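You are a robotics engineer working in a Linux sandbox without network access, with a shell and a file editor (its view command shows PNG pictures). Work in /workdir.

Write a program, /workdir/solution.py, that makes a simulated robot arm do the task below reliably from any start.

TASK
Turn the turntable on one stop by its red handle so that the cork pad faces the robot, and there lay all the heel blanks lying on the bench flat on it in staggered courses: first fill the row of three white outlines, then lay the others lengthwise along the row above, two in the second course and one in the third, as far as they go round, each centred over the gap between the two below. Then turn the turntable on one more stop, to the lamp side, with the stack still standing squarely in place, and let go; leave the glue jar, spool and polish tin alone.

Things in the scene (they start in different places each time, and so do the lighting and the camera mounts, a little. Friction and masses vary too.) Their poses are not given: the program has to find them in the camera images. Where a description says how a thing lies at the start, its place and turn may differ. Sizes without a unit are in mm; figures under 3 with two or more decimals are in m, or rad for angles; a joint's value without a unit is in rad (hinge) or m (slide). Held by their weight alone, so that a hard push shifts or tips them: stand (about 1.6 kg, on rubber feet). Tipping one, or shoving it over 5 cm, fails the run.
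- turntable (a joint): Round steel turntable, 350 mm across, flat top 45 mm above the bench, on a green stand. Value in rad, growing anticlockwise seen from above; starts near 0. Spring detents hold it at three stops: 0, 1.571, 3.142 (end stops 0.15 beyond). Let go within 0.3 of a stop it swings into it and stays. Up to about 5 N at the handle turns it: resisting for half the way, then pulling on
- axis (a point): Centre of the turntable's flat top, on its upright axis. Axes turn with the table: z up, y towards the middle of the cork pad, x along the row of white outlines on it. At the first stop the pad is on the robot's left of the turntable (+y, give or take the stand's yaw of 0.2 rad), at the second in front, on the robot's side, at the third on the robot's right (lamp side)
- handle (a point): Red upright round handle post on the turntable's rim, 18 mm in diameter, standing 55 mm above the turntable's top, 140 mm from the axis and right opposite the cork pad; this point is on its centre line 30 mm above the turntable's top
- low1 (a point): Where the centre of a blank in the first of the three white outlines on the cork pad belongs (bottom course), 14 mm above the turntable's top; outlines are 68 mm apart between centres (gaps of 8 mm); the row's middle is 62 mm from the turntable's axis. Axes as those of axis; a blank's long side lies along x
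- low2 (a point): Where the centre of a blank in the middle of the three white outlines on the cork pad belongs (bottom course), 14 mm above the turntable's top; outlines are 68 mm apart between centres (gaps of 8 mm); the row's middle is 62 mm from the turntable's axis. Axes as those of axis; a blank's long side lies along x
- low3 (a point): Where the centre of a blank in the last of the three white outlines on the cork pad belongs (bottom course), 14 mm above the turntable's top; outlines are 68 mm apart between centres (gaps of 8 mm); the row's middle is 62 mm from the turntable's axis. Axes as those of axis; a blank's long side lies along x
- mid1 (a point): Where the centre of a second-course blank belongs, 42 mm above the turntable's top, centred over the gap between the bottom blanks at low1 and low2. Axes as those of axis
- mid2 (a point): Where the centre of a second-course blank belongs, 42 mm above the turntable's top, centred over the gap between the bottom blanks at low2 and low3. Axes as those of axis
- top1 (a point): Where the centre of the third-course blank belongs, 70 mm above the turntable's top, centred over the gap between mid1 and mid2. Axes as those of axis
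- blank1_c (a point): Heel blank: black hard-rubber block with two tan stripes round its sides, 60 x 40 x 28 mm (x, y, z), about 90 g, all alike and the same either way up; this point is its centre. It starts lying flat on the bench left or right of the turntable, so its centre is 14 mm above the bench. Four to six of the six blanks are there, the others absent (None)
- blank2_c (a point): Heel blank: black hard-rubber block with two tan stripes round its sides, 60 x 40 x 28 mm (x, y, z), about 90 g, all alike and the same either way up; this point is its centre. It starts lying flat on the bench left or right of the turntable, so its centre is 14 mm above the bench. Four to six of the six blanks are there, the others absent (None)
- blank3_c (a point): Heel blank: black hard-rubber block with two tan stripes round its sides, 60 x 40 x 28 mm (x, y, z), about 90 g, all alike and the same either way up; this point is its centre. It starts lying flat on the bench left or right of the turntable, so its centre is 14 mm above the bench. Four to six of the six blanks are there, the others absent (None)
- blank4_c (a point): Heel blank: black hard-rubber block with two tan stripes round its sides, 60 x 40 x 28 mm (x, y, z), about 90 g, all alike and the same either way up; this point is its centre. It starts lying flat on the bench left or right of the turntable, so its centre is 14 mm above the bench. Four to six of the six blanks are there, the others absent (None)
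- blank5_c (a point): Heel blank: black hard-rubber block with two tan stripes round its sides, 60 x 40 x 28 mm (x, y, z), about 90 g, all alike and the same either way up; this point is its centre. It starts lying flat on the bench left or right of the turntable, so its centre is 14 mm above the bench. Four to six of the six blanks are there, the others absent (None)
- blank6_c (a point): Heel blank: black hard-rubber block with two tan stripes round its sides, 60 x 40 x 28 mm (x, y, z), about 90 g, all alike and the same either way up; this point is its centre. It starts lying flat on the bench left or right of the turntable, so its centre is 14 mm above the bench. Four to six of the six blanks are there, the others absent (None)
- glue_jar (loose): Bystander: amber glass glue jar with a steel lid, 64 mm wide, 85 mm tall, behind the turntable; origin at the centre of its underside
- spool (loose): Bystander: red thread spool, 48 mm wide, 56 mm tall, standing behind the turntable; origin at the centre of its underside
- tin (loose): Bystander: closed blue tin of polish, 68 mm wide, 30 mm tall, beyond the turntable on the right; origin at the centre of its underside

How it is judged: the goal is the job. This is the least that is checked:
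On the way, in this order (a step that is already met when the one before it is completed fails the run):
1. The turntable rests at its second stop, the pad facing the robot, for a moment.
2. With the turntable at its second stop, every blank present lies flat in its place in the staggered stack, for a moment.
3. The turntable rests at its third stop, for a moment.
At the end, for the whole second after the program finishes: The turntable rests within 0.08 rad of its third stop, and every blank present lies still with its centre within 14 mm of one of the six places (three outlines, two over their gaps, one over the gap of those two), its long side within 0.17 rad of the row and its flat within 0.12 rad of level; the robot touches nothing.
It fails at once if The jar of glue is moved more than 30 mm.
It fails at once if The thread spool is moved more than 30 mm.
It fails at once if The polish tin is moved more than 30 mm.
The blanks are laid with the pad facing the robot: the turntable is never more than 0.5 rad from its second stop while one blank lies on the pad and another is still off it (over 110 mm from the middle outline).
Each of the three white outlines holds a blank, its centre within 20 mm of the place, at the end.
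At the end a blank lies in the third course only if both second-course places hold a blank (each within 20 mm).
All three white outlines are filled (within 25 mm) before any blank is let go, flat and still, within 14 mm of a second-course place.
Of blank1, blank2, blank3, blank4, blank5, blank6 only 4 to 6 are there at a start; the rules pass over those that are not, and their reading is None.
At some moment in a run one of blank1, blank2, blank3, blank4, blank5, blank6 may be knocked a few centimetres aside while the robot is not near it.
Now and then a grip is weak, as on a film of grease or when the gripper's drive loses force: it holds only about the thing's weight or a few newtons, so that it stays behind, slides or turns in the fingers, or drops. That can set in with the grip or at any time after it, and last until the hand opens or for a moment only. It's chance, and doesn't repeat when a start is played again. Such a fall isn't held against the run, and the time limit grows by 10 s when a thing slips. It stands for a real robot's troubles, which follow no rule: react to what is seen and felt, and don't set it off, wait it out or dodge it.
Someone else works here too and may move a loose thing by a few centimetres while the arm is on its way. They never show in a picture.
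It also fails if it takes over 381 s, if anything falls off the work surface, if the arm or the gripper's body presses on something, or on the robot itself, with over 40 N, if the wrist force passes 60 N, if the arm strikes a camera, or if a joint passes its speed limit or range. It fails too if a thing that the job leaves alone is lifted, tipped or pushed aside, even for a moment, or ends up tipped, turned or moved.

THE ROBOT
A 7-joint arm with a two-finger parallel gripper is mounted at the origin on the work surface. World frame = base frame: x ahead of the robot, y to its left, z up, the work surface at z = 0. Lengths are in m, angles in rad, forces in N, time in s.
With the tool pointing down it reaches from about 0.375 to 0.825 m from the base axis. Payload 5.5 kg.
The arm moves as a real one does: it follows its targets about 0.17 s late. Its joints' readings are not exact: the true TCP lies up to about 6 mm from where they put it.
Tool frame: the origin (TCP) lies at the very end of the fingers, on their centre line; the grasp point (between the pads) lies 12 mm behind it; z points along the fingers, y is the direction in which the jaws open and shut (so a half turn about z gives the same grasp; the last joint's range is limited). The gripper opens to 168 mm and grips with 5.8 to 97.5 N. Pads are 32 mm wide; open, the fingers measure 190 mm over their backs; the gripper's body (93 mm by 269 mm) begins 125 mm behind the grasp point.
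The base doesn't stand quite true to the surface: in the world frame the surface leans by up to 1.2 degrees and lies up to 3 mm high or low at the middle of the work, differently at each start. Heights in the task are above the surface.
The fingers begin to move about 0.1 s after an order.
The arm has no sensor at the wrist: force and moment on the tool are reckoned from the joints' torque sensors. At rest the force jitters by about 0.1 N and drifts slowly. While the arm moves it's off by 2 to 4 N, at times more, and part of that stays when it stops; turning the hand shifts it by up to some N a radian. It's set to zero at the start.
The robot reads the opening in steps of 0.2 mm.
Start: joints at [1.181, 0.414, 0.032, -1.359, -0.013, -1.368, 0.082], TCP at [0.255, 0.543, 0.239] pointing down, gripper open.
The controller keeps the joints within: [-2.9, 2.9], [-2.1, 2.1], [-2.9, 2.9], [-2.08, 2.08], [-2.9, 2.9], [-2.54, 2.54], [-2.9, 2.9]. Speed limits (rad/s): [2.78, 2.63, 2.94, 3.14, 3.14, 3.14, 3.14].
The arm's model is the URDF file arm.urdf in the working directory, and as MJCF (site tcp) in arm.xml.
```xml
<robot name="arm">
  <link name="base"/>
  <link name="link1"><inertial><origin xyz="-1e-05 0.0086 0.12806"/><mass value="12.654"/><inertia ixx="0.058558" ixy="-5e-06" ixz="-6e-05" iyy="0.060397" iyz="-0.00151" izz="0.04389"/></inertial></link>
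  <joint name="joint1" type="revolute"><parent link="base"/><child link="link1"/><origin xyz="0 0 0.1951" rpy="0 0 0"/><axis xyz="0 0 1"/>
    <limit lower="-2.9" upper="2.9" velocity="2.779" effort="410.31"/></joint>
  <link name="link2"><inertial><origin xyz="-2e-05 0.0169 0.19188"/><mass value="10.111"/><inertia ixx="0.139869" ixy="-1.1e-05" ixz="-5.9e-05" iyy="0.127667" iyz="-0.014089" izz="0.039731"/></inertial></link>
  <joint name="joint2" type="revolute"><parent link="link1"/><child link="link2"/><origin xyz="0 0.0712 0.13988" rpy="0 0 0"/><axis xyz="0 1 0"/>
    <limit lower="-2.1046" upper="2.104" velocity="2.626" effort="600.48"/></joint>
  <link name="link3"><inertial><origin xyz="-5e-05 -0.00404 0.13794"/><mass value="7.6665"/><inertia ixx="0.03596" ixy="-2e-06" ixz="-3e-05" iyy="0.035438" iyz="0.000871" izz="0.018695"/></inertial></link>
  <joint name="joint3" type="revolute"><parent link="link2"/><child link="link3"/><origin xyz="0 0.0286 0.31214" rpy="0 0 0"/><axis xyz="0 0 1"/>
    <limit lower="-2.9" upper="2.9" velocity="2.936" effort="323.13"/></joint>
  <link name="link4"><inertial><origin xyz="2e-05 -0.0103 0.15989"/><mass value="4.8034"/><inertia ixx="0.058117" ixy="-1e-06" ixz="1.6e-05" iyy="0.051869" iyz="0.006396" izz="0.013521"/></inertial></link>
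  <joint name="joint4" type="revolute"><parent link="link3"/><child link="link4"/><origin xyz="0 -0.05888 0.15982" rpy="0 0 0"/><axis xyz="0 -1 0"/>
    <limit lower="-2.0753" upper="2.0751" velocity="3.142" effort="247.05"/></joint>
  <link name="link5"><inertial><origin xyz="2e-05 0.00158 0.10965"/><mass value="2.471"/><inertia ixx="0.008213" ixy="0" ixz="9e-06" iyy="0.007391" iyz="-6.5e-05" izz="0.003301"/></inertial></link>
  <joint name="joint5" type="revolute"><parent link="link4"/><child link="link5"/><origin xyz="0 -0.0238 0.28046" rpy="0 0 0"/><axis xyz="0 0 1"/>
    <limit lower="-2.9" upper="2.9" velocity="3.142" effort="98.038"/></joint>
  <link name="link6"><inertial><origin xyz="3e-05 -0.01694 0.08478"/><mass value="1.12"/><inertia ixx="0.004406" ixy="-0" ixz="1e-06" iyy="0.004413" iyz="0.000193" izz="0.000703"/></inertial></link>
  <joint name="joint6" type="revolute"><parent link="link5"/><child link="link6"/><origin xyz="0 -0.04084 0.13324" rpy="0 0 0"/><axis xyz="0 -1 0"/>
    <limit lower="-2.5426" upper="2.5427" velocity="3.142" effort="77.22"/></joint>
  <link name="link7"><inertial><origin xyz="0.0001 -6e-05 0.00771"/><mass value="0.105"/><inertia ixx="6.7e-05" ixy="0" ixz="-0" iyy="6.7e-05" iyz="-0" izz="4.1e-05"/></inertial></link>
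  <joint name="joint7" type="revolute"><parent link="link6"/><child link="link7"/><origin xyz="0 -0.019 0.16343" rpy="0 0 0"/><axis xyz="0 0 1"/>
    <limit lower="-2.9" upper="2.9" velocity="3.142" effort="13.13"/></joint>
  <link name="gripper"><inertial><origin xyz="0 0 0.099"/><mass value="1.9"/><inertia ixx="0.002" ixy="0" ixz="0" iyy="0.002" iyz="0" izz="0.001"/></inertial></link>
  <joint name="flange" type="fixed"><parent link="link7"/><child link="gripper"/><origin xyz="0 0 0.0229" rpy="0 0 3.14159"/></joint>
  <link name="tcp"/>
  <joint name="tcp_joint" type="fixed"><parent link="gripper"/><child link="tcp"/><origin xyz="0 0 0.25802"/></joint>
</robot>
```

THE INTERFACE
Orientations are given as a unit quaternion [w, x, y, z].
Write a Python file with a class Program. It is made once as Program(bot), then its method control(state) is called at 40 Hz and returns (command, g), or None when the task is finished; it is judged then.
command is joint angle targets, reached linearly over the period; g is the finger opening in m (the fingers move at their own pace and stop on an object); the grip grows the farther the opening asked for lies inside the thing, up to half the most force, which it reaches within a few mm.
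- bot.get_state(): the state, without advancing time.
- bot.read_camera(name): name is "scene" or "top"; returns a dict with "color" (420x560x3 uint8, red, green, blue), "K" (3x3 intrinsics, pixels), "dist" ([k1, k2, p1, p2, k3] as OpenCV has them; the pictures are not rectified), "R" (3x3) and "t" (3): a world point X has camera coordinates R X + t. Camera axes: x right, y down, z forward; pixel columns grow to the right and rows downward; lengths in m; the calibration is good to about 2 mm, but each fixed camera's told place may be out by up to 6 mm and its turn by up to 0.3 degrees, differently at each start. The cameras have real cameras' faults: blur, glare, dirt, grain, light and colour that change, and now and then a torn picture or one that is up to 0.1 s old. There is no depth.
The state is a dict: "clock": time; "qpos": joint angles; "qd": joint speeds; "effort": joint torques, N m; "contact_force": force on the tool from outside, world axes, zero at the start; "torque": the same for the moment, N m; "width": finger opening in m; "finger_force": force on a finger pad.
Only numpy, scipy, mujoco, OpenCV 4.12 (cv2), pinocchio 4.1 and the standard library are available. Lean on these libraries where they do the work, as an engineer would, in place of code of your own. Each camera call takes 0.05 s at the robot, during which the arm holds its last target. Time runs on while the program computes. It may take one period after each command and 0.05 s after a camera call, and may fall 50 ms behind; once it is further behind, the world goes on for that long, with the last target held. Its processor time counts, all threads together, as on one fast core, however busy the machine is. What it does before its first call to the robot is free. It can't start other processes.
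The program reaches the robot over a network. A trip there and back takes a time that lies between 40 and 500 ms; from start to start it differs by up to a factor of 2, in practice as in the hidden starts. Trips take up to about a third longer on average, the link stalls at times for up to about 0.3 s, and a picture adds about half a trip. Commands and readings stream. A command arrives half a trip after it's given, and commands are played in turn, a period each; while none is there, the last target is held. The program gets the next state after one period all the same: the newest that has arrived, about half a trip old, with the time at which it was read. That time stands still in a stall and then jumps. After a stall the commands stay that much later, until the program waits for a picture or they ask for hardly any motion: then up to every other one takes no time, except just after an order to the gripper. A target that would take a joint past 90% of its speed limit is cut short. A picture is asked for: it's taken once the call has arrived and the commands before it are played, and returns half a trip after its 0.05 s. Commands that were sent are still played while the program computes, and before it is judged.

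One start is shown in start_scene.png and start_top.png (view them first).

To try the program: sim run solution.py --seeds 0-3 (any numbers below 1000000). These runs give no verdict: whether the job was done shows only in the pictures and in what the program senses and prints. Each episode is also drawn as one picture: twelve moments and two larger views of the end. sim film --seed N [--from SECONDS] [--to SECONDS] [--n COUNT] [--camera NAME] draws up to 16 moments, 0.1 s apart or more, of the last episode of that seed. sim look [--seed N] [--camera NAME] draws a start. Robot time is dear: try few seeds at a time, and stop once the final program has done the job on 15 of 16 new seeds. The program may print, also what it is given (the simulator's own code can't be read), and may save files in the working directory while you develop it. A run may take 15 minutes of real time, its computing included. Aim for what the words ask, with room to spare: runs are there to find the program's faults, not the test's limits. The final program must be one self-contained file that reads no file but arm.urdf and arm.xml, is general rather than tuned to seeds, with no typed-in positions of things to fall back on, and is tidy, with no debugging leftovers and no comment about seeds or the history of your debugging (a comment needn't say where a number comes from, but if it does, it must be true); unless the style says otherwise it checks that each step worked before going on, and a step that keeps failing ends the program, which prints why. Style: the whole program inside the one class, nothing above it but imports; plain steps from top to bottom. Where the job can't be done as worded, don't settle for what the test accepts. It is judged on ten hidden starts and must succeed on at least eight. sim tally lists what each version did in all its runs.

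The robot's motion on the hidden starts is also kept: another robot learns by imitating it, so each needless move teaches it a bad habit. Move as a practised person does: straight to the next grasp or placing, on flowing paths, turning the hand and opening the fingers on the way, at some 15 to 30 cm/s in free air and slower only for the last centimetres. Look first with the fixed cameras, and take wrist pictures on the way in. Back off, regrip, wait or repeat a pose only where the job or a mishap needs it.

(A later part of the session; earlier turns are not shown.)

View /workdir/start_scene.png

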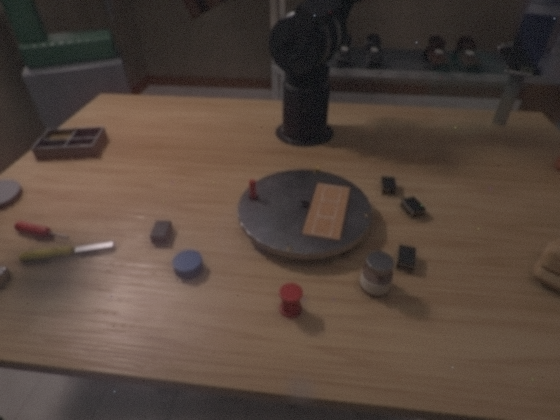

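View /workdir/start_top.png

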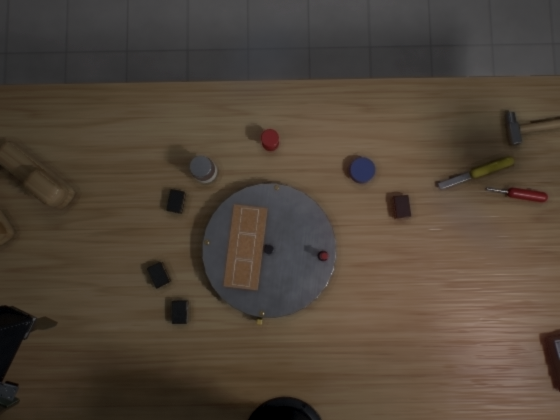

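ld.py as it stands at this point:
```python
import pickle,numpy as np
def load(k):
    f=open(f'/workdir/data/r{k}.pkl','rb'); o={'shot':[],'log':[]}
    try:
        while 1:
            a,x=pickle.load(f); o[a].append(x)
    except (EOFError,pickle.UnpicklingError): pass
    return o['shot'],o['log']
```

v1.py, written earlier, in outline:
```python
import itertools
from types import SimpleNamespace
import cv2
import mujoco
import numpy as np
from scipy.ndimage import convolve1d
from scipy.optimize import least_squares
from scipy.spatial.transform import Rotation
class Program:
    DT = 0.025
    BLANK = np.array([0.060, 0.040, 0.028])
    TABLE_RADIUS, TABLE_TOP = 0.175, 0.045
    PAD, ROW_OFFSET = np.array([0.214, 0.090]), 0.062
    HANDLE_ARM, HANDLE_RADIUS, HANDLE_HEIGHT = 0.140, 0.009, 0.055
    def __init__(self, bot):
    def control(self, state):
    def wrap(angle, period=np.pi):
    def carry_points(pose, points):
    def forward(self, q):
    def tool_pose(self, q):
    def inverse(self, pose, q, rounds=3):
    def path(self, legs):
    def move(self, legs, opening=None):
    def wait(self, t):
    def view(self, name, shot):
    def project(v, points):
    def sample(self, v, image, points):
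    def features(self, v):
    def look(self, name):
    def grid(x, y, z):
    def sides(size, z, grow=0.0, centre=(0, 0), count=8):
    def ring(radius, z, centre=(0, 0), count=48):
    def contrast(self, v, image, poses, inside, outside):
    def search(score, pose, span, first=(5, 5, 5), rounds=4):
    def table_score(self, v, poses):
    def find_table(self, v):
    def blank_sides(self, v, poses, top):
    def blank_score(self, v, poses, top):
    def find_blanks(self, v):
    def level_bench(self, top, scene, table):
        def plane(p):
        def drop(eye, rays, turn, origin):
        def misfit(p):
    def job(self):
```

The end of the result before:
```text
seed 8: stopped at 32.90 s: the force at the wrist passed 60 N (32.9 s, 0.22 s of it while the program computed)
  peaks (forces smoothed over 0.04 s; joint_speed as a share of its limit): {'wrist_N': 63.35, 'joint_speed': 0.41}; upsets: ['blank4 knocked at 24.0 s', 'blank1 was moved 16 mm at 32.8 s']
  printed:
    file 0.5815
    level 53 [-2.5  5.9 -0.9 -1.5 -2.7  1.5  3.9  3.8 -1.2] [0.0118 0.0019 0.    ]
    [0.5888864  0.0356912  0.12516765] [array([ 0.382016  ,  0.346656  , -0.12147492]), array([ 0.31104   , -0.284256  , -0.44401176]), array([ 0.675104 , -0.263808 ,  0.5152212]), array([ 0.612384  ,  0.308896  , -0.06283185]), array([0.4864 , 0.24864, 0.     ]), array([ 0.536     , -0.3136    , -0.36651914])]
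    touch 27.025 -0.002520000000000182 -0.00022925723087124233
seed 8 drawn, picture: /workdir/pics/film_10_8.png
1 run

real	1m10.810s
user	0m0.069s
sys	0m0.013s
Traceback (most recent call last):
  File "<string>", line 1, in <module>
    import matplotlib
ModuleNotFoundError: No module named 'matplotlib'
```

```bash
cd /workdir; cat > l1.py <<'E'
from ld import *; from v1 import *; import sys
np.set_printoptions(precision=4,suppress=True,linewidth=200)
sh,lg=load(sys.argv[1]); P=Program(None); P.bench_turn,P.bench_origin,P.scene_fix=sh[-1]['cal']
for i,s in enumerate(sh): print(i,s['name'],s['t'],s['pose'])
for i,(st,q,g,pose) in enumerate(lg):
    t=st['clock']
    if (i%6==0) or 26.5<t<28 or t>32.3: print('%.2f'%t,pose,P.tool_pose(st['qpos'])[:3],st['contact_force'].round(1),'g %.4f w %.4f ff %.1f'%(g,st['width'],st['finger_force']))
E
python l1.py 0.5815
```

View /workdir/pics/film_10_8.png

```text
0 top 0.225 0
1 scene 0.4917 0
2 top 6.0417 [ 0.6064 -0.1032  0.068  -1.4456]
3 scene 6.3 [ 0.6064 -0.1032  0.068  -1.4456]
4 top 9.3833 [0.7278 0.0532 0.068  0.1252]
5 scene 9.6667 [0.7278 0.0532 0.068  0.1252]
6 top 11.0167 [0.7278 0.0532 0.138  0.1252]
7 scene 11.4333 [0.7278 0.0532 0.138  0.1252]
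8 scene 14.2 [ 0.382   0.3467  0.073  -0.1215]
9 top 14.475 [ 0.382   0.3467  0.073  -0.1215]
10 scene 21.6583 [ 0.382   0.3467  0.011  -0.1215]
11 top 21.925 [ 0.382   0.3467  0.011  -0.1215]
12 scene 27.8167 [ 0.5359 -0.0395  0.0535 -1.4456]
13 top 28.0667 [ 0.5359 -0.0395  0.0535 -1.4456]
14 scene 29.0 [ 0.5359 -0.0395  0.1135 -1.4456]
15 scene 31.2833 [ 0.311  -0.2843  0.073  -0.444 ]
16 top 31.55 [ 0.311  -0.2843  0.073  -0.444 ]
0.00 [0.2539 0.5421 0.2382 1.131 ] [0.2539 0.5421 0.2382] [0. 0. 0.] g 0.0600 w 0.1676 ff 0.0
0.86 [0.2578 0.5349 0.2372 1.1024] [0.2539 0.5422 0.2385] [ 0.4  0.1 -0.3] g 0.0600 w 0.1676 ff 0.0
0.99 [0.2739 0.5056 0.2332 0.9851] [0.2539 0.5422 0.2386] [ 0.4  0.1 -0.1] g 0.0600 w 0.1642 ff 0.0
1.15 [0.2938 0.4691 0.2282 0.8394] [0.2565 0.5378 0.2379] [-0.5  3.6  0.4] g 0.0600 w 0.1332 ff 0.0
1.30 [0.3137 0.4325 0.2232 0.6935] [0.2688 0.5126 0.2331] [-0.3  2.8 -1.3] g 0.0600 w 0.1005 ff 0.0
1.46 [0.3337 0.396  0.2182 0.5477] [0.2893 0.476  0.2296] [-1.6  2.8 -0.8] g 0.0600 w 0.0668 ff 0.0
1.61 [0.3536 0.3595 0.2132 0.4018] [0.3094 0.4397 0.2253] [-0.5  3.7  1.2] g 0.0600 w 0.0602 ff 0.0
1.76 [0.3736 0.323  0.2082 0.256 ] [0.3293 0.4033 0.2203] [-1.7  5.2  1.1] g 0.0600 w 0.0601 ff 0.0
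1.91 [0.3935 0.2864 0.2032 0.1101] [0.3491 0.3669 0.2154] [-2.4  4.1  0.2] g 0.0600 w 0.0601 ff 0.0
2.05 [ 0.4135  0.2499  0.1982 -0.0357] [0.3671 0.334  0.2109] [-2.4  5.7 -0.7] g 0.0600 w 0.0601 ff 0.0
2.20 [ 0.4335  0.2134  0.1932 -0.1816] [0.3867 0.298  0.2059] [-1.8  6.8 -0.5] g 0.0600 w 0.0601 ff 0.0
2.20 [ 0.4534  0.1768  0.1883 -0.3274] [0.3867 0.298  0.2059] [-1.8  6.8 -0.5] g 0.0600 w 0.0601 ff 0.0
2.50 [ 0.4734  0.1403  0.1833 -0.4733] [0.4203 0.2353 0.1974] [-0.7  6.   0.1] g 0.0600 w 0.0601 ff 0.0
2.66 [ 0.4933  0.1038  0.1783 -0.6191] [0.4259 0.228  0.1964] [-3.8  9.9  0.7] g 0.0600 w 0.0601 ff 0.0
2.80 [ 0.5133  0.0673  0.1733 -0.765 ] [0.4402 0.2035 0.1944] [-1.3  8.6  0.8] g 0.0600 w 0.0601 ff 0.0
2.96 [ 0.5332  0.0307  0.1683 -0.9108] [0.4587 0.1647 0.1877] [-1.5  9.1 -1.3] g 0.0600 w 0.0601 ff 0.0
3.10 [ 0.5532 -0.0058  0.1633 -1.0567] [0.4768 0.1304 0.1824] [-1.5 10.7  0.2] g 0.0600 w 0.0601 ff 0.0
3.24 [ 0.5731 -0.0423  0.1583 -1.2025] [0.4959 0.0964 0.1779] [ 0.7 10.4 -0.1] g 0.0600 w 0.0601 ff 0.0
3.40 [ 0.5928 -0.0783  0.1531 -1.3462] [0.5171 0.0581 0.1728] [-1.  11.   0.1] g 0.0600 w 0.0601 ff 0.0
3.54 [ 0.605  -0.1006  0.1413 -1.4353] [0.537  0.024  0.1681] [ 1.  11.5 -0.7] g 0.0600 w 0.0601 ff 0.0
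3.71 [ 0.6064 -0.1032  0.1202 -1.4456] [ 0.5616 -0.0163  0.1628] [ 4.  12.7 -0.7] g 0.0600 w 0.0601 ff 0.0
3.85 [ 0.6064 -0.1032  0.1019 -1.4456] [ 0.5807 -0.0507  0.1581] [ 3.3 12.2  0. ] g 0.0600 w 0.0601 ff 0.0
4.00 [ 0.6064 -0.1032  0.0894 -1.4456] [ 0.5983 -0.083   0.1504] [5.8 9.2 0.7] g 0.0600 w 0.0601 ff 0.0
4.14 [ 0.6064 -0.1032  0.0778 -1.4456] [ 0.6038 -0.0981  0.1353] [ 3.3 11.  -0.6] g 0.0600 w 0.0601 ff 0.0
4.30 [ 0.6064 -0.1032  0.0694 -1.4456] [ 0.6071 -0.1008  0.1151] [ 5.1 12.9 -0. ] g 0.0600 w 0.0601 ff 0.0
4.46 [ 0.6064 -0.1032  0.068  -1.4456] [ 0.6062 -0.1012  0.0977] [ 4.6 12.6  0.1] g 0.0600 w 0.0601 ff 0.0
4.60 [ 0.6064 -0.1032  0.068  -1.4456] [ 0.6067 -0.1022  0.0861] [ 3.6 12.1  0.5] g 0.0600 w 0.0601 ff 0.0
4.75 [ 0.6064 -0.1032  0.068  -1.4456] [ 0.6064 -0.1028  0.075 ] [ 3.9 13.2  0. ] g 0.0190 w 0.0601 ff 0.0
4.90 [ 0.6064 -0.1032  0.068  -1.4456] [ 0.606  -0.1031  0.0691] [ 4.4 12.9 -0.5] g 0.0190 w 0.0601 ff 0.0
5.04 [ 0.6064 -0.1032  0.068  -1.4456] [ 0.6065 -0.1032  0.0684] [ 4.1 13.   0.5] g 0.0190 w 0.0601 ff 0.0
5.20 [ 0.6064 -0.1032  0.068  -1.4456] [ 0.6066 -0.1032  0.0683] [ 4.3 13.   0.5] g 0.0190 w 0.0346 ff 0.0
5.36 [ 0.6064 -0.1032  0.068  -1.4456] [ 0.6068 -0.1032  0.0683] [ 4.6 12.9  0.6] g 0.0190 w 0.0197 ff 0.0
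5.51 [ 0.6064 -0.1032  0.068  -1.4456] [ 0.6067 -0.1032  0.0683] [ 4.2 12.9  0.5] g 0.0190 w 0.0191 ff 0.0
5.66 [ 0.6064 -0.1032  0.068  -1.4456] [ 0.6068 -0.1032  0.0683] [ 4.2 12.9  0.5] g 0.0190 w 0.0189 ff 0.0
6.36 [ 0.6066 -0.1032  0.068  -1.444 ] [ 0.6063 -0.1032  0.0678] [ 4.3 12.5  0.7] g 0.0190 w 0.0189 ff 0.0
6.49 [ 0.6124 -0.1022  0.068  -1.4019] [ 0.6063 -0.1032  0.0678] [ 4.2 12.5  0.7] g 0.0190 w 0.0189 ff 0.0
6.66 [ 0.6261 -0.099   0.068  -1.3012] [ 0.6063 -0.1032  0.0676] [ 4.1 12.4  1.1] g 0.0190 w 0.0189 ff 0.0
6.81 [ 0.6405 -0.0942  0.068  -1.1929] [ 0.6088 -0.1034  0.0668] [ 0.4 12.6 -0.6] g 0.0190 w 0.0189 ff 1.2
6.95 [ 0.6542 -0.0879  0.068  -1.0845] [ 0.6199 -0.1031  0.067 ] [ 1.5 13.2 -0.1] g 0.0190 w 0.0191 ff 1.2
7.10 [ 0.6672 -0.0801  0.068  -0.9762] [ 0.6338 -0.0996  0.0667] [-0.8 11.4  2. ] g 0.0190 w 0.0191 ff 1.8
7.26 [ 0.6792 -0.071   0.068  -0.8679] [ 0.6484 -0.0939  0.0665] [-1.1  7.2  1.5] g 0.0190 w 0.0191 ff 2.4
7.40 [ 0.6902 -0.0606  0.068  -0.7595] [ 0.6611 -0.0874  0.0665] [-2.1  3.7  3.3] g 0.0190 w 0.0191 ff 2.6
7.54 [ 0.7001 -0.049   0.068  -0.6512] [ 0.673  -0.0795  0.0665] [-1.3  4.6  2.6] g 0.0190 w 0.0191 ff 2.6
7.70 [ 0.7086 -0.0365  0.068  -0.5429] [ 0.6853 -0.069   0.0665] [-1.3  6.   1.5] g 0.0190 w 0.0191 ff 2.2
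7.85 [ 0.7157 -0.0232  0.068  -0.4345] [ 0.6958 -0.0578  0.0664] [-0.8  6.4  1.3] g 0.0190 w 0.0191 ff 1.6
8.00 [ 0.7213 -0.0091  0.068  -0.3262] [ 0.7049 -0.0455  0.0663] [-0.5  7.3  0.2] g 0.0190 w 0.0191 ff 0.9
8.15 [ 0.7254  0.0055  0.068  -0.2179] [ 0.7126 -0.0322  0.0662] [-1.   7.4  0.1] g 0.0190 w 0.0189 ff 0.1
8.30 [ 0.7278  0.0204  0.068  -0.1095] [ 0.7189 -0.0182  0.0662] [ 1.2 11.7 -0.9] g 0.0190 w 0.0189 ff 1.7
8.45 [ 0.7287  0.0355  0.068  -0.0012] [ 0.7239 -0.0037  0.0662] [-0.2 10.   0. ] g 0.0190 w 0.0189 ff 0.8
8.59 [0.7282 0.0488 0.068  0.0937] [0.7269 0.0103 0.0662] [-1.4  7.9  0. ] g 0.0190 w 0.0191 ff 0.9
8.75 [0.7278 0.0531 0.068  0.1247] [0.7283 0.0261 0.0662] [-1.1  9.2  0.2] g 0.0190 w 0.0189 ff 0.6
8.91 [0.7278 0.0532 0.068  0.1252] [0.7282 0.0407 0.0661] [-1.4  9.9 -0.5] g 0.0190 w 0.0189 ff 0.6
9.06 [0.7278 0.0532 0.068  0.1252] [0.7275 0.0481 0.0664] [-0.6  7.9 -1.4] g 0.0190 w 0.0189 ff 0.5
9.77 [0.7278 0.0532 0.068  0.1252] [0.7276 0.053  0.0674] [-1.7  6.9 -1. ] g 0.0600 w 0.0189 ff 0.2
9.93 [0.7278 0.0532 0.068  0.1252] [0.7276 0.0531 0.0674] [-1.6  6.7 -0.8] g 0.0600 w 0.0193 ff 0.0
10.07 [0.7278 0.0532 0.068  0.1252] [0.7277 0.0531 0.0674] [-1.7  6.6 -0.7] g 0.0600 w 0.0444 ff 0.0
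10.21 [0.7278 0.0532 0.0735 0.1252] [0.7276 0.0531 0.0674] [-1.6  6.5 -0.7] g 0.0600 w 0.0590 ff 0.0
10.38 [0.7278 0.0532 0.096  0.1252] [0.7276 0.0531 0.0674] [-1.2  6.6 -0.9] g 0.0600 w 0.0601 ff 0.0
10.52 [0.7278 0.0532 0.123  0.1252] [0.7265 0.0531 0.0704] [-1.7  6.3 -1.9] g 0.0600 w 0.0601 ff 0.0
10.66 [0.7278 0.0532 0.137  0.1252] [0.7267 0.0529 0.0867] [-2.1  6.1 -0.6] g 0.0600 w 0.0601 ff 0.0
11.47 [0.7277 0.0533 0.138  0.1251] [0.7277 0.0533 0.1381] [-1.8  6.8 -0.7] g 0.0620 w 0.0601 ff 0.0
11.61 [0.7195 0.0602 0.1378 0.1193] [0.7278 0.0533 0.1381] [-1.7  6.5 -0.8] g 0.0620 w 0.0601 ff 0.0
11.77 [0.6946 0.0813 0.1372 0.1015] [0.7278 0.0534 0.1381] [-1.8  6.2 -1.1] g 0.0620 w 0.0615 ff 0.0
11.92 [0.6662 0.1054 0.1366 0.0812] [0.7204 0.0584 0.1365] [-0.2  4.8 -1. ] g 0.0620 w 0.0621 ff 0.0
12.07 [0.6378 0.1296 0.1359 0.061 ] [0.6985 0.076  0.1355] [-2.3  4.6 -0.7] g 0.0620 w 0.0621 ff 0.0
12.21 [0.6094 0.1537 0.1353 0.0407] [0.6731 0.0987 0.1368] [-1.4  7.   0.2] g 0.0620 w 0.0621 ff 0.0
12.36 [0.581  0.1778 0.1346 0.0204] [0.645  0.123  0.1369] [-1.5  5.9  1.3] g 0.0620 w 0.0621 ff 0.0
12.52 [0.5525 0.2019 0.1339 0.0002] [0.615  0.1485 0.1362] [-2.   5.3 -0.2] g 0.0620 w 0.0621 ff 0.0
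12.67 [ 0.5241  0.226   0.1333 -0.0201] [0.5866 0.1726 0.1355] [-1.6  6.9  0.5] g 0.0620 w 0.0621 ff 0.0
12.80 [ 0.4957  0.2502  0.1326 -0.0404] [0.5615 0.1938 0.135 ] [-1.4  6.9 -0.8] g 0.0620 w 0.0621 ff 0.0
12.96 [ 0.4673  0.2743  0.132  -0.0607] [0.5328 0.2182 0.1343] [-0.9  7.5 -1.6] g 0.0620 w 0.0621 ff 0.0
13.12 [ 0.4389  0.2984  0.1313 -0.0809] [0.5031 0.2434 0.1336] [-2.1  7.6 -1.2] g 0.0620 w 0.0621 ff 0.0
13.27 [ 0.4105  0.3225  0.1306 -0.1012] [0.4747 0.2675 0.133 ] [-0.7  6.7 -2. ] g 0.0620 w 0.0621 ff 0.0
13.42 [ 0.3876  0.3419  0.1245 -0.1175] [0.4464 0.2916 0.1324] [-1.6  6.9 -0.6] g 0.0620 w 0.0621 ff 0.0
13.56 [ 0.382   0.3466  0.1015 -0.1215] [0.4197 0.3144 0.1318] [-1.7  7.9  0.1] g 0.0620 w 0.0621 ff 0.0
13.72 [ 0.382   0.3467  0.0786 -0.1215] [0.3944 0.3372 0.1274] [-3.7 10.1 -0.3] g 0.0620 w 0.0621 ff 0.0
13.86 [ 0.382   0.3467  0.073  -0.1215] [0.3849 0.3474 0.1131] [-2.4 10.   0.5] g 0.0620 w 0.0621 ff 0.0
14.58 [ 0.382   0.3467  0.072  -0.1215] [0.3822 0.3471 0.0738] [-1.4  8.4 -0.8] g 0.0620 w 0.0621 ff 0.0
14.72 [ 0.382   0.3467  0.0629 -0.1215] [0.3821 0.3469 0.0733] [-1.2  8.1 -0.8] g 0.0620 w 0.0621 ff 0.0
14.88 [ 0.382   0.3467  0.0483 -0.1215] [0.3822 0.3469 0.0723] [-1.4  8.3 -0.8] g 0.0620 w 0.0621 ff 0.0
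15.02 [ 0.382   0.3467  0.0346 -0.1215] [0.3823 0.3469 0.0679] [-1.8  8.  -0.5] g 0.0620 w 0.0621 ff 0.0
15.18 [ 0.382   0.3467  0.0263 -0.1215] [0.3824 0.3469 0.0558] [-1.7  7.7  1. ] g 0.0620 w 0.0621 ff 0.0
15.32 [ 0.382   0.3467  0.0205 -0.1215] [0.3817 0.3462 0.0419] [-2.5  7.8  0.4] g 0.0620 w 0.0621 ff 0.0
15.47 [ 0.382   0.3467  0.0149 -0.1215] [0.3815 0.3459 0.0304] [-1.9  7.8 -0.6] g 0.0620 w 0.0621 ff 0.0
15.62 [ 0.382   0.3467  0.0114 -0.1215] [0.3821 0.3464 0.0239] [-2.   8.4 -0.3] g 0.0620 w 0.0621 ff 0.0
15.78 [ 0.382   0.3467  0.011  -0.1215] [0.3824 0.3467 0.0183] [-1.7  8.  -0.2] g 0.0620 w 0.0621 ff 0.0
15.93 [ 0.382   0.3467  0.011  -0.1215] [0.3821 0.3464 0.0133] [-1.   8.3 -0.7] g 0.0620 w 0.0621 ff 0.0
16.07 [ 0.382   0.3467  0.011  -0.1215] [0.3819 0.3465 0.0113] [-0.9  8.1 -0.8] g 0.0404 w 0.0621 ff 0.0
16.23 [ 0.382   0.3467  0.011  -0.1215] [0.3821 0.3468 0.0112] [-1.1  7.7 -0.6] g 0.0404 w 0.0621 ff 0.0
16.38 [ 0.382   0.3467  0.011  -0.1215] [0.3821 0.3469 0.0111] [-1.1  8.2 -0.6] g 0.0404 w 0.0433 ff 0.2
16.53 [ 0.382   0.3467  0.011  -0.1215] [0.3821 0.3469 0.0111] [-1.2  8.2 -0.6] g 0.0404 w 0.0406 ff 0.2
16.68 [ 0.382   0.3467  0.011  -0.1215] [0.3821 0.3469 0.0111] [-1.2  8.1 -0.6] g 0.0400 w 0.0404 ff 0.2
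16.82 [ 0.382   0.3467  0.011  -0.1215] [0.3821 0.3469 0.0111] [-1.2  8.4 -0.7] g 0.0400 w 0.0404 ff 0.2
16.97 [ 0.382   0.3467  0.011  -0.1215] [0.3821 0.3469 0.0111] [-1.2  8.3 -0.7] g 0.0400 w 0.0402 ff 0.2
17.12 [ 0.382   0.3467  0.011  -0.1215] [0.3821 0.3469 0.0111] [-1.2  8.4 -0.7] g 0.0400 w 0.0400 ff 0.2
17.27 [ 0.382   0.3467  0.011  -0.1215] [0.382  0.3467 0.011 ] [-1.1  8.7 -0.4] g 0.0400 w 0.0400 ff 0.3
17.43 [ 0.382   0.3467  0.011  -0.1215] [0.3819 0.3466 0.0108] [-1.   8.5 -0.3] g 0.0398 w 0.0400 ff 0.4
17.58 [ 0.382   0.3467  0.011  -0.1215] [0.3819 0.3466 0.0108] [-1.   8.7 -0.2] g 0.0398 w 0.0400 ff 0.4
17.60 [ 0.382   0.3467  0.011  -0.1215] [0.3819 0.3466 0.0108] [-1.1  8.5 -0.1] g 0.0398 w 0.0400 ff 2.8
17.88 [ 0.382   0.3467  0.011  -0.1215] [0.3819 0.3466 0.0108] [-1.   8.4 -0. ] g 0.0398 w 0.0400 ff 7.4
18.02 [ 0.382   0.3467  0.011  -0.1215] [0.3819 0.3466 0.0108] [-1.   8.4 -0. ] g 0.0395 w 0.0400 ff 7.4
18.18 [ 0.382   0.3467  0.011  -0.1215] [0.3819 0.3466 0.0108] [-1.   8.4 -0. ] g 0.0395 w 0.0400 ff 7.4
18.32 [ 0.382   0.3467  0.011  -0.1215] [0.3819 0.3466 0.0108] [-0.9  8.1  0. ] g 0.0395 w 0.0399 ff 18.2
18.48 [ 0.382   0.3467  0.011  -0.1215] [0.3819 0.3466 0.0108] [-1.   8.   0.2] g 0.0395 w 0.0399 ff 18.6
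18.62 [ 0.382   0.3467  0.011  -0.1215] [0.3819 0.3466 0.0108] [-0.9  8.2  0.2] g 0.0395 w 0.0399 ff 18.6
18.78 [ 0.382   0.3467  0.011  -0.1215] [0.3819 0.3466 0.0108] [-1.   8.2  0.1] g 0.0390 w 0.0399 ff 18.6
18.93 [ 0.382   0.3467  0.011  -0.1215] [0.3819 0.3466 0.0108] [-1.   8.2  0.1] g 0.0390 w 0.0399 ff 18.6
19.08 [ 0.382   0.3467  0.011  -0.1215] [0.3819 0.3466 0.0108] [-1.   7.8  0.4] g 0.0390 w 0.0399 ff 37.2
19.22 [ 0.382   0.3467  0.011  -0.1215] [0.3819 0.3466 0.0108] [-1.   7.7  0.5] g 0.0390 w 0.0399 ff 37.2
19.38 [ 0.382   0.3467  0.011  -0.1215] [0.3819 0.3466 0.0108] [-0.9  7.7  0.4] g 0.0380 w 0.0399 ff 37.2
19.52 [ 0.382   0.3467  0.011  -0.1215] [0.3819 0.3466 0.0108] [-1.   7.7  0.5] g 0.0380 w 0.0399 ff 37.2
19.68 [ 0.382   0.3467  0.011  -0.1215] [0.3819 0.3466 0.0108] [-1.1  7.4  0.7] g 0.0380 w 0.0399 ff 48.7
19.83 [ 0.382   0.3467  0.011  -0.1215] [0.3819 0.3466 0.0108] [-1.2  7.4  0.7] g 0.0380 w 0.0399 ff 48.7
19.98 [ 0.382   0.3467  0.011  -0.1215] [0.3819 0.3466 0.0108] [-1.2  7.3  0.6] g 0.0380 w 0.0399 ff 48.7
20.12 [ 0.382   0.3467  0.011  -0.1215] [0.3819 0.3466 0.0108] [-1.2  7.4  0.6] g 0.0360 w 0.0399 ff 48.8
20.27 [ 0.382   0.3467  0.011  -0.1215] [0.3819 0.3466 0.0108] [-1.2  7.4  0.6] g 0.0360 w 0.0399 ff 48.7
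20.43 [ 0.382   0.3467  0.011  -0.1215] [0.3819 0.3466 0.0108] [-1.2  7.4  0.6] g 0.0360 w 0.0399 ff 48.8
20.58 [ 0.382   0.3467  0.011  -0.1215] [0.3819 0.3466 0.0108] [-1.1  7.3  0.6] g 0.0360 w 0.0399 ff 48.8
20.73 [ 0.382   0.3467  0.011  -0.1215] [0.3819 0.3466 0.0108] [-1.1  7.4  0.6] g 0.0395 w 0.0399 ff 48.7
20.88 [ 0.382   0.3467  0.011  -0.1215] [0.3819 0.3466 0.0108] [-1.1  7.3  0.7] g 0.0395 w 0.0399 ff 48.8
21.03 [ 0.382   0.3467  0.011  -0.1215] [0.3819 0.3466 0.0108] [-1.3  8.1 -0. ] g 0.0395 w 0.0399 ff 18.7
21.18 [ 0.382   0.3467  0.011  -0.1215] [0.3819 0.3466 0.0108] [-1.2  8.1  0.1] g 0.0395 w 0.0399 ff 18.6
21.33 [ 0.382   0.3467  0.011  -0.1215] [0.3819 0.3466 0.0108] [-1.1  8.2  0.1] g 0.0395 w 0.0399 ff 18.6
22.03 [ 0.382   0.3467  0.0131 -0.1215] [0.3819 0.3466 0.0108] [-1.2  8.1  0.2] g 0.0395 w 0.0399 ff 18.6
22.18 [ 0.382   0.3467  0.0312 -0.1215] [0.3819 0.3466 0.0108] [-1.3  8.1  0.1] g 0.0395 w 0.0399 ff 18.6
22.32 [ 0.382   0.3467  0.0605 -0.1215] [0.3819 0.3466 0.0109] [-0.5  8.7 -2.4] g 0.0395 w 0.0399 ff 18.6
22.48 [ 0.3825  0.3454  0.0891 -0.1257] [0.3785 0.3425 0.021 ] [-1.8  7.6 -4.8] g 0.0395 w 0.0399 ff 18.6
22.63 [ 0.3894  0.3281  0.1039 -0.185 ] [0.3816 0.3448 0.0508] [-1.6  7.4 -1.8] g 0.0395 w 0.0399 ff 18.6
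22.77 [ 0.4027  0.2948  0.105  -0.2993] [0.3823 0.3454 0.0783] [-3.4  8.5  0. ] g 0.0395 w 0.0399 ff 18.6
22.93 [ 0.4165  0.2602  0.105  -0.4179] [0.3868 0.336  0.0983] [-4.2  9.1  0.5] g 0.0395 w 0.0399 ff 18.6
23.08 [ 0.4302  0.2256  0.105  -0.5365] [0.4016 0.3065 0.1054] [-2.1 10.3 -0.1] g 0.0395 w 0.0399 ff 18.6
23.23 [ 0.444   0.191   0.105  -0.6551] [0.4136 0.2701 0.1057] [-0.2  9.4 -0.7] g 0.0395 w 0.0399 ff 18.6
23.38 [ 0.4578  0.1565  0.105  -0.7737] [0.4254 0.2366 0.1058] [-1.8 10.5 -1.9] g 0.0395 w 0.0399 ff 18.6
23.53 [ 0.4716  0.1219  0.105  -0.8923] [0.4399 0.2004 0.1058] [-0.9  9.2 -2.1] g 0.0395 w 0.0399 ff 18.6
23.68 [ 0.4853  0.0873  0.105  -1.0108] [0.4534 0.166  0.1058] [-0.3 10.8 -1.2] g 0.0395 w 0.0399 ff 18.6
23.82 [ 0.4991  0.0527  0.105  -1.1294] [0.4641 0.1349 0.106 ] [-0.3 11.8 -0.8] g 0.0395 w 0.0399 ff 18.6
23.98 [ 0.5129  0.0181  0.105  -1.248 ] [0.4812 0.0977 0.1068] [ 1.  10.9 -0.8] g 0.0395 w 0.0399 ff 18.6
24.12 [ 0.5265 -0.0159  0.1048 -1.3648] [0.4945 0.0655 0.1067] [ 3.2 11.7 -0.8] g 0.0395 w 0.0399 ff 18.6
24.27 [ 0.5349 -0.0371  0.1003 -1.4372] [0.5082 0.0313 0.1066] [ 2.7 13.3 -1. ] g 0.0395 w 0.0399 ff 18.6
24.43 [ 0.5359 -0.0395  0.0894 -1.4456] [ 0.5227 -0.0047  0.1065] [ 4.2 10.7 -0.5] g 0.0395 w 0.0399 ff 18.6
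24.57 [ 0.5359 -0.0395  0.0776 -1.4456] [ 0.5317 -0.0283  0.1035] [ 6.2 10.1  1.2] g 0.0395 w 0.0399 ff 18.6
24.73 [ 0.5359 -0.0395  0.0667 -1.4456] [ 0.5345 -0.0377  0.0938] [ 3.9 11.4 -0.7] g 0.0395 w 0.0399 ff 18.6
24.88 [ 0.5359 -0.0395  0.0622 -1.4456] [ 0.5368 -0.038   0.0819] [ 5.  11.9 -0.4] g 0.0395 w 0.0399 ff 18.6
25.03 [ 0.5359 -0.0395  0.062  -1.4456] [ 0.5356 -0.0381  0.07  ] [ 5.3 13.2 -0.8] g 0.0395 w 0.0399 ff 18.6
25.18 [ 0.5359 -0.0395  0.062  -1.4456] [ 0.5353 -0.0387  0.0635] [ 4.6 12.7 -0.9] g 0.0395 w 0.0399 ff 18.6
25.33 [ 0.5359 -0.0395  0.0615 -1.4456] [ 0.536  -0.0393  0.0624] [ 4.8 12.5 -0.3] g 0.0395 w 0.0399 ff 18.6
25.48 [ 0.5359 -0.0395  0.0608 -1.4456] [ 0.5361 -0.0394  0.0623] [ 4.6 12.5 -0.4] g 0.0395 w 0.0399 ff 18.6
25.63 [ 0.5359 -0.0395  0.0601 -1.4456] [ 0.5362 -0.0395  0.0621] [ 4.7 12.3 -0.2] g 0.0395 w 0.0399 ff 18.6
25.78 [ 0.5359 -0.0395  0.0594 -1.4456] [ 0.536  -0.0395  0.0613] [ 4.4 12.4 -0.6] g 0.0395 w 0.0399 ff 18.6
25.93 [ 0.5359 -0.0395  0.0586 -1.4456] [ 0.5359 -0.0395  0.0603] [ 4.5 12.5 -0.6] g 0.0395 w 0.0399 ff 18.6
26.06 [ 0.5359 -0.0395  0.0579 -1.4456] [ 0.5359 -0.0395  0.0597] [ 4.3 12.1 -0. ] g 0.0395 w 0.0399 ff 18.6
26.06 [ 0.5359 -0.0395  0.0572 -1.4456] [ 0.5359 -0.0395  0.0597] [ 4.3 12.1 -0. ] g 0.0395 w 0.0399 ff 18.6
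26.38 [ 0.5359 -0.0395  0.0565 -1.4456] [ 0.5358 -0.0395  0.0584] [ 4.7 12.2 -0.2] g 0.0395 w 0.0399 ff 18.6
26.51 [ 0.5359 -0.0395  0.0559 -1.4456] [ 0.5359 -0.0395  0.0582] [ 4.9 12.3 -0.1] g 0.0395 w 0.0399 ff 18.6
26.52 [ 0.5359 -0.0395  0.0558 -1.4456] [ 0.5359 -0.0395  0.0581] [ 4.8 12.4 -0.2] g 0.0395 w 0.0399 ff 18.6
26.55 [ 0.5359 -0.0395  0.0556 -1.4456] [ 0.5359 -0.0395  0.058 ] [ 4.7 12.2 -0.1] g 0.0395 w 0.0399 ff 18.6
26.57 [ 0.5359 -0.0395  0.0555 -1.4456] [ 0.5359 -0.0395  0.0579] [ 4.6 12.3 -0.1] g 0.0395 w 0.0399 ff 18.6
26.61 [ 0.5359 -0.0395  0.0554 -1.4456] [ 0.5359 -0.0395  0.0578] [ 4.7 12.2 -0.4] g 0.0395 w 0.0399 ff 18.6
26.62 [ 0.5359 -0.0395  0.0553 -1.4456] [ 0.5359 -0.0395  0.0577] [ 4.8 12.2 -0.4] g 0.0395 w 0.0399 ff 18.6
26.65 [ 0.5359 -0.0395  0.0552 -1.4456] [ 0.5359 -0.0395  0.0576] [ 4.8 12.2 -0.4] g 0.0395 w 0.0399 ff 18.6
26.68 [ 0.5359 -0.0395  0.055  -1.4456] [ 0.5359 -0.0395  0.0574] [ 4.7 12.1 -0.2] g 0.0395 w 0.0399 ff 18.6
26.71 [ 0.5359 -0.0395  0.0549 -1.4456] [ 0.5359 -0.0395  0.0573] [ 4.7 12.1 -0.3] g 0.0395 w 0.0399 ff 18.6
26.73 [ 0.5359 -0.0395  0.0548 -1.4456] [ 0.5358 -0.0395  0.0571] [ 4.5 12.2 -0.4] g 0.0395 w 0.0399 ff 18.6
26.75 [ 0.5359 -0.0395  0.0547 -1.4456] [ 0.5359 -0.0395  0.0571] [ 4.6 12.4 -0.3] g 0.0395 w 0.0399 ff 18.6
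26.77 [ 0.5359 -0.0395  0.0546 -1.4456] [ 0.5358 -0.0395  0.0569] [ 4.4 12.4 -0.4] g 0.0395 w 0.0399 ff 18.6
26.81 [ 0.5359 -0.0395  0.0544 -1.4456] [ 0.5358 -0.0395  0.0568] [ 4.2 12.6 -0.3] g 0.0395 w 0.0399 ff 18.6
26.83 [ 0.5359 -0.0395  0.0543 -1.4456] [ 0.5358 -0.0395  0.0566] [ 4.5 12.6 -0.4] g 0.0395 w 0.0399 ff 18.6
26.86 [ 0.5359 -0.0395  0.0542 -1.4456] [ 0.5358 -0.0395  0.0565] [ 4.5 12.7 -0.5] g 0.0395 w 0.0399 ff 18.6
26.88 [ 0.5359 -0.0395  0.0541 -1.4456] [ 0.5359 -0.0395  0.0564] [ 4.4 12.6 -0.3] g 0.0395 w 0.0399 ff 18.6
26.90 [ 0.5359 -0.0395  0.054  -1.4456] [ 0.5359 -0.0395  0.0563] [ 4.3 12.6 -0.3] g 0.0395 w 0.0399 ff 18.6
26.93 [ 0.5359 -0.0395  0.0538 -1.4456] [ 0.5359 -0.0395  0.0562] [ 4.3 12.4 -0.4] g 0.0395 w 0.0399 ff 18.6
26.95 [ 0.5359 -0.0395  0.0537 -1.4456] [ 0.5358 -0.0395  0.0561] [ 4.5 12.3 -0.3] g 0.0395 w 0.0399 ff 18.6
26.98 [ 0.5359 -0.0395  0.0536 -1.4456] [ 0.5358 -0.0395  0.0559] [ 4.3 12.4 -0.2] g 0.0395 w 0.0399 ff 18.6
27.00 [ 0.5359 -0.0395  0.0535 -1.4456] [ 0.5359 -0.0395  0.0559] [ 4.3 12.5 -0.2] g 0.0395 w 0.0399 ff 18.6
27.02 [ 0.5359 -0.0395  0.0535 -1.4456] [ 0.5359 -0.0395  0.0558] [ 3.8 12.8  6.2] g 0.0395 w 0.0399 ff 18.6
27.06 [ 0.5359 -0.0395  0.0535 -1.4456] [ 0.5359 -0.0396  0.0557] [ 3.4 13.2 11.4] g 0.0395 w 0.0399 ff 18.6
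27.07 [ 0.5359 -0.0395  0.0535 -1.4456] [ 0.536  -0.0396  0.0557] [ 3.3 13.  12.8] g 0.0395 w 0.0399 ff 18.6
27.11 [ 0.5359 -0.0395  0.0535 -1.4456] [ 0.536  -0.0396  0.0557] [ 3.  12.7 14. ] g 0.0395 w 0.0399 ff 18.7
27.13 [ 0.5359 -0.0395  0.0535 -1.4456] [ 0.5361 -0.0397  0.0557] [ 2.7 12.6 14.7] g 0.0395 w 0.0399 ff 18.7
27.16 [ 0.5359 -0.0395  0.0535 -1.4456] [ 0.5361 -0.0397  0.0557] [ 2.5 12.5 15.9] g 0.0395 w 0.0399 ff 18.7
27.18 [ 0.5359 -0.0395  0.0535 -1.4456] [ 0.5362 -0.0397  0.0557] [ 2.1 12.4 17.5] g 0.0395 w 0.0399 ff 18.7
27.20 [ 0.5359 -0.0395  0.0535 -1.4456] [ 0.5362 -0.0397  0.0557] [ 2.4 12.5 17.7] g 0.0395 w 0.0399 ff 18.7
27.23 [ 0.5359 -0.0395  0.0535 -1.4456] [ 0.5363 -0.0398  0.0556] [ 2.2 12.2 19.3] g 0.0395 w 0.0399 ff 18.7
27.25 [ 0.5359 -0.0395  0.0535 -1.4456] [ 0.5363 -0.0398  0.0556] [ 1.5 12.1 20.6] g 0.0395 w 0.0399 ff 18.7
27.27 [ 0.5359 -0.0395  0.0535 -1.4456] [ 0.5364 -0.0398  0.0556] [ 1.4 12.4 22.8] g 0.0395 w 0.0399 ff 18.8
27.31 [ 0.5359 -0.0395  0.0535 -1.4456] [ 0.5364 -0.0399  0.0555] [ 0.6 12.5 26.9] g 0.0395 w 0.0399 ff 18.9
27.32 [ 0.5359 -0.0395  0.0535 -1.4456] [ 0.5365 -0.0399  0.0555] [ 0.6 12.2 26.8] g 0.0395 w 0.0399 ff 18.9
27.35 [ 0.5359 -0.0395  0.0535 -1.4456] [ 0.5365 -0.0399  0.0555] [ 0.6 12.3 27.6] g 0.0395 w 0.0399 ff 19.0
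27.38 [ 0.5359 -0.0395  0.0535 -1.4456] [ 0.5366 -0.04    0.0554] [ 0.2 11.5 27.8] g 0.0395 w 0.0399 ff 19.1
27.41 [ 0.5359 -0.0395  0.0535 -1.4456] [ 0.5367 -0.04    0.0554] [-0.  11.3 28.2] g 0.0395 w 0.0399 ff 19.2
27.43 [ 0.5359 -0.0395  0.0535 -1.4456] [ 0.5367 -0.04    0.0553] [-0.1 11.3 28.1] g 0.0395 w 0.0399 ff 19.2
27.45 [ 0.5359 -0.0395  0.0535 -1.4456] [ 0.5367 -0.04    0.0553] [-0.3 11.2 27.3] g 0.0395 w 0.0399 ff 19.2
27.47 [ 0.5359 -0.0395  0.0535 -1.4456] [ 0.5368 -0.04    0.0553] [-0.  11.1 27.7] g 0.0395 w 0.0399 ff 19.2
27.51 [ 0.5359 -0.0395  0.0535 -1.4456] [ 0.5368 -0.0401  0.0552] [ 0.1 11.2 27.8] g 0.0395 w 0.0399 ff 19.2
27.52 [ 0.5359 -0.0395  0.0535 -1.4456] [ 0.5368 -0.0401  0.0551] [ 0.3 10.9 28.5] g 0.0620 w 0.0399 ff 19.3
28.12 [ 0.5359 -0.0395  0.0539 -1.4456] [ 0.5368 -0.04    0.055 ] [ 0.5 11.3 28. ] g 0.0620 w 0.0399 ff 19.2
28.27 [ 0.5359 -0.0395  0.0656 -1.4456] [ 0.5368 -0.04    0.055 ] [ 0.4 11.1 27.9] g 0.0620 w 0.0399 ff 19.2
28.42 [ 0.5359 -0.0395  0.093  -1.4456] [ 0.5366 -0.04    0.0545] [ 3.7 12.4  0.8] g 0.0620 w 0.0535 ff 0.0
28.57 [ 0.5359 -0.0395  0.1114 -1.4456] [ 0.5316 -0.0403  0.0592] [ 2.8 12.6 -3. ] g 0.0620 w 0.0617 ff 0.0
28.72 [ 0.5358 -0.0395  0.1135 -1.4455] [ 0.534  -0.0405  0.0826] [ 4.4 13.1 -0.4] g 0.0620 w 0.0621 ff 0.0
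29.14 [ 0.531  -0.0449  0.1138 -1.4238] [ 0.5352 -0.0397  0.1122] [ 3.7 11.6 -0.7] g 0.0620 w 0.0621 ff 0.0
29.28 [ 0.5109 -0.0667  0.1153 -1.3342] [ 0.5352 -0.0397  0.1124] [ 3.7 11.8 -1. ] g 0.0620 w 0.0621 ff 0.0
29.45 [ 0.4859 -0.0939  0.1172 -1.223 ] [ 0.532  -0.0447  0.1142] [ 5.2 13.2 -0.7] g 0.0620 w 0.0621 ff 0.0
29.60 [ 0.4609 -0.1211  0.119  -1.1118] [ 0.514  -0.0624  0.1152] [ 4.2 12.2 -0.3] g 0.0620 w 0.0621 ff 0.0
29.74 [ 0.4359 -0.1483  0.1208 -1.0005] [ 0.4923 -0.0866  0.1174] [ 3.  13.5 -0.8] g 0.0620 w 0.0621 ff 0.0
29.90 [ 0.411  -0.1755  0.1227 -0.8892] [ 0.4664 -0.1154  0.1198] [ 2.1 11.7  0.7] g 0.0620 w 0.0621 ff 0.0
30.05 [ 0.386  -0.2027  0.1245 -0.7779] [ 0.4415 -0.1426  0.1217] [ 1.  10.5  0.6] g 0.0620 w 0.0621 ff 0.0
30.20 [ 0.361  -0.2299  0.1263 -0.6666] [ 0.4166 -0.1698  0.1236] [ 1.9 11.3 -0. ] g 0.0620 w 0.0621 ff 0.0
30.34 [ 0.336  -0.257   0.1281 -0.5554] [ 0.3932 -0.1952  0.1254] [ 1.1 11.1  0.2] g 0.0620 w 0.0621 ff 0.0
30.50 [ 0.3159 -0.2789  0.124  -0.4659] [ 0.3681 -0.2229  0.1273] [ 0.6 11.7 -0.9] g 0.0620 w 0.0621 ff 0.0
30.65 [ 0.3111 -0.2842  0.1015 -0.4441] [ 0.3441 -0.2502  0.129 ] [ 0.2 10.5 -0.9] g 0.0620 w 0.0621 ff 0.0
30.78 [ 0.311  -0.2843  0.0786 -0.444 ] [ 0.3246 -0.2715  0.1276] [-1.8  8.9 -0.1] g 0.0620 w 0.0621 ff 0.0
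30.94 [ 0.311  -0.2843  0.073  -0.444 ] [ 0.315  -0.2843  0.1131] [-1.   8.3  0.3] g 0.0620 w 0.0621 ff 0.0
31.65 [ 0.311  -0.2843  0.072  -0.444 ] [ 0.3113 -0.2847  0.0738] [-1.4  9.4 -0.1] g 0.0620 w 0.0621 ff 0.0
31.81 [ 0.311  -0.2843  0.0629 -0.444 ] [ 0.311  -0.2846  0.0732] [-0.9  9.2 -0.4] g 0.0620 w 0.0621 ff 0.0
31.96 [ 0.311  -0.2843  0.0483 -0.444 ] [ 0.3112 -0.2848  0.0722] [-0.8  9.1 -0.1] g 0.0620 w 0.0621 ff 0.0
32.10 [ 0.311  -0.2843  0.0346 -0.444 ] [ 0.3129 -0.2861  0.0668] [-1.7 10.3 -0.3] g 0.0620 w 0.0621 ff 0.0
32.25 [ 0.311  -0.2843  0.0263 -0.444 ] [ 0.3193 -0.2908  0.0568] [-1.4 10.3  0.1] g 0.0620 w 0.0621 ff 0.0
32.33 [ 0.311  -0.2843  0.0234 -0.444 ] [ 0.3235 -0.2939  0.0508] [-1.1  9.9 -0.2] g 0.0620 w 0.0621 ff 0.0
32.35 [ 0.311  -0.2843  0.0224 -0.444 ] [ 0.3243 -0.2945  0.0496] [-1.3  9.8 -0.1] g 0.0620 w 0.0621 ff 0.0
32.38 [ 0.311  -0.2843  0.0215 -0.444 ] [ 0.3258 -0.2956  0.0473] [-1.5  9.  -0.5] g 0.0620 w 0.0621 ff 0.0
32.41 [ 0.311  -0.2843  0.0205 -0.444 ] [ 0.3269 -0.2964  0.0457] [-1.5  8.6 -0.9] g 0.0620 w 0.0621 ff 0.0
32.43 [ 0.311  -0.2843  0.0196 -0.444 ] [ 0.3279 -0.2972  0.0442] [-2.1  8.5 -1.1] g 0.0620 w 0.0621 ff 0.0
32.45 [ 0.311  -0.2843  0.0186 -0.444 ] [ 0.3286 -0.2976  0.0433] [-2.1  8.4 -1.2] g 0.0620 w 0.0621 ff 0.0
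32.47 [ 0.311  -0.2843  0.0177 -0.444 ] [ 0.3292 -0.2981  0.0424] [-2.6  8.6 -1.5] g 0.0620 w 0.0621 ff 0.0
32.50 [ 0.311  -0.2843  0.0167 -0.444 ] [ 0.3303 -0.2989  0.0408] [-3.1  8.6 -0.7] g 0.0620 w 0.0621 ff 0.0
32.53 [ 0.311  -0.2843  0.0158 -0.444 ] [ 0.3313 -0.2997  0.0394] [-3.   8.7 -1.2] g 0.0620 w 0.0621 ff 0.0
32.55 [ 0.311  -0.2843  0.0149 -0.444 ] [ 0.3318 -0.3001  0.0387] [-3.1  8.4 -1.2] g 0.0620 w 0.0621 ff 0.0
32.58 [ 0.311  -0.2843  0.0141 -0.444 ] [ 0.3328 -0.3007  0.0376] [-3.   8.7 -1.2] g 0.0620 w 0.0621 ff 0.0
32.60 [ 0.311  -0.2843  0.0133 -0.444 ] [ 0.3333 -0.3011  0.0371] [-3.1  8.8 -0.9] g 0.0620 w 0.0621 ff 0.0
32.62 [ 0.311  -0.2843  0.0127 -0.444 ] [ 0.334  -0.3015  0.0364] [-3.4  8.8 -1.6] g 0.0620 w 0.0621 ff 0.0
32.65 [ 0.311  -0.2843  0.0121 -0.444 ] [ 0.3347 -0.302   0.0357] [-3.6  8.9 -1.1] g 0.0620 w 0.0621 ff 0.0
32.68 [ 0.311  -0.2843  0.0117 -0.444 ] [ 0.3356 -0.3026  0.0348] [-3.4  8.8 -1.4] g 0.0620 w 0.0621 ff 0.0
32.70 [ 0.311  -0.2843  0.0114 -0.444 ] [ 0.336  -0.3028  0.0344] [-3.2  8.8 -0.9] g 0.0620 w 0.0621 ff 0.0
32.73 [ 0.311  -0.2843  0.0112 -0.444 ] [ 0.3368 -0.3034  0.0335] [-3.1  8.7 -0.4] g 0.0620 w 0.0621 ff 0.0
32.76 [ 0.311  -0.2843  0.0111 -0.444 ] [ 0.3374 -0.3038  0.0328] [-2.7  8.6 -0.3] g 0.0620 w 0.0621 ff 0.0
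32.77 [ 0.311  -0.2843  0.011  -0.444 ] [ 0.3378 -0.304   0.0323] [-2.6  8.7 -0.7] g 0.0620 w 0.0621 ff 0.0
32.81 [ 0.311  -0.2843  0.011  -0.444 ] [ 0.3385 -0.3045  0.0313] [-2.4  8.4  0.1] g 0.0620 w 0.0621 ff 0.3
```

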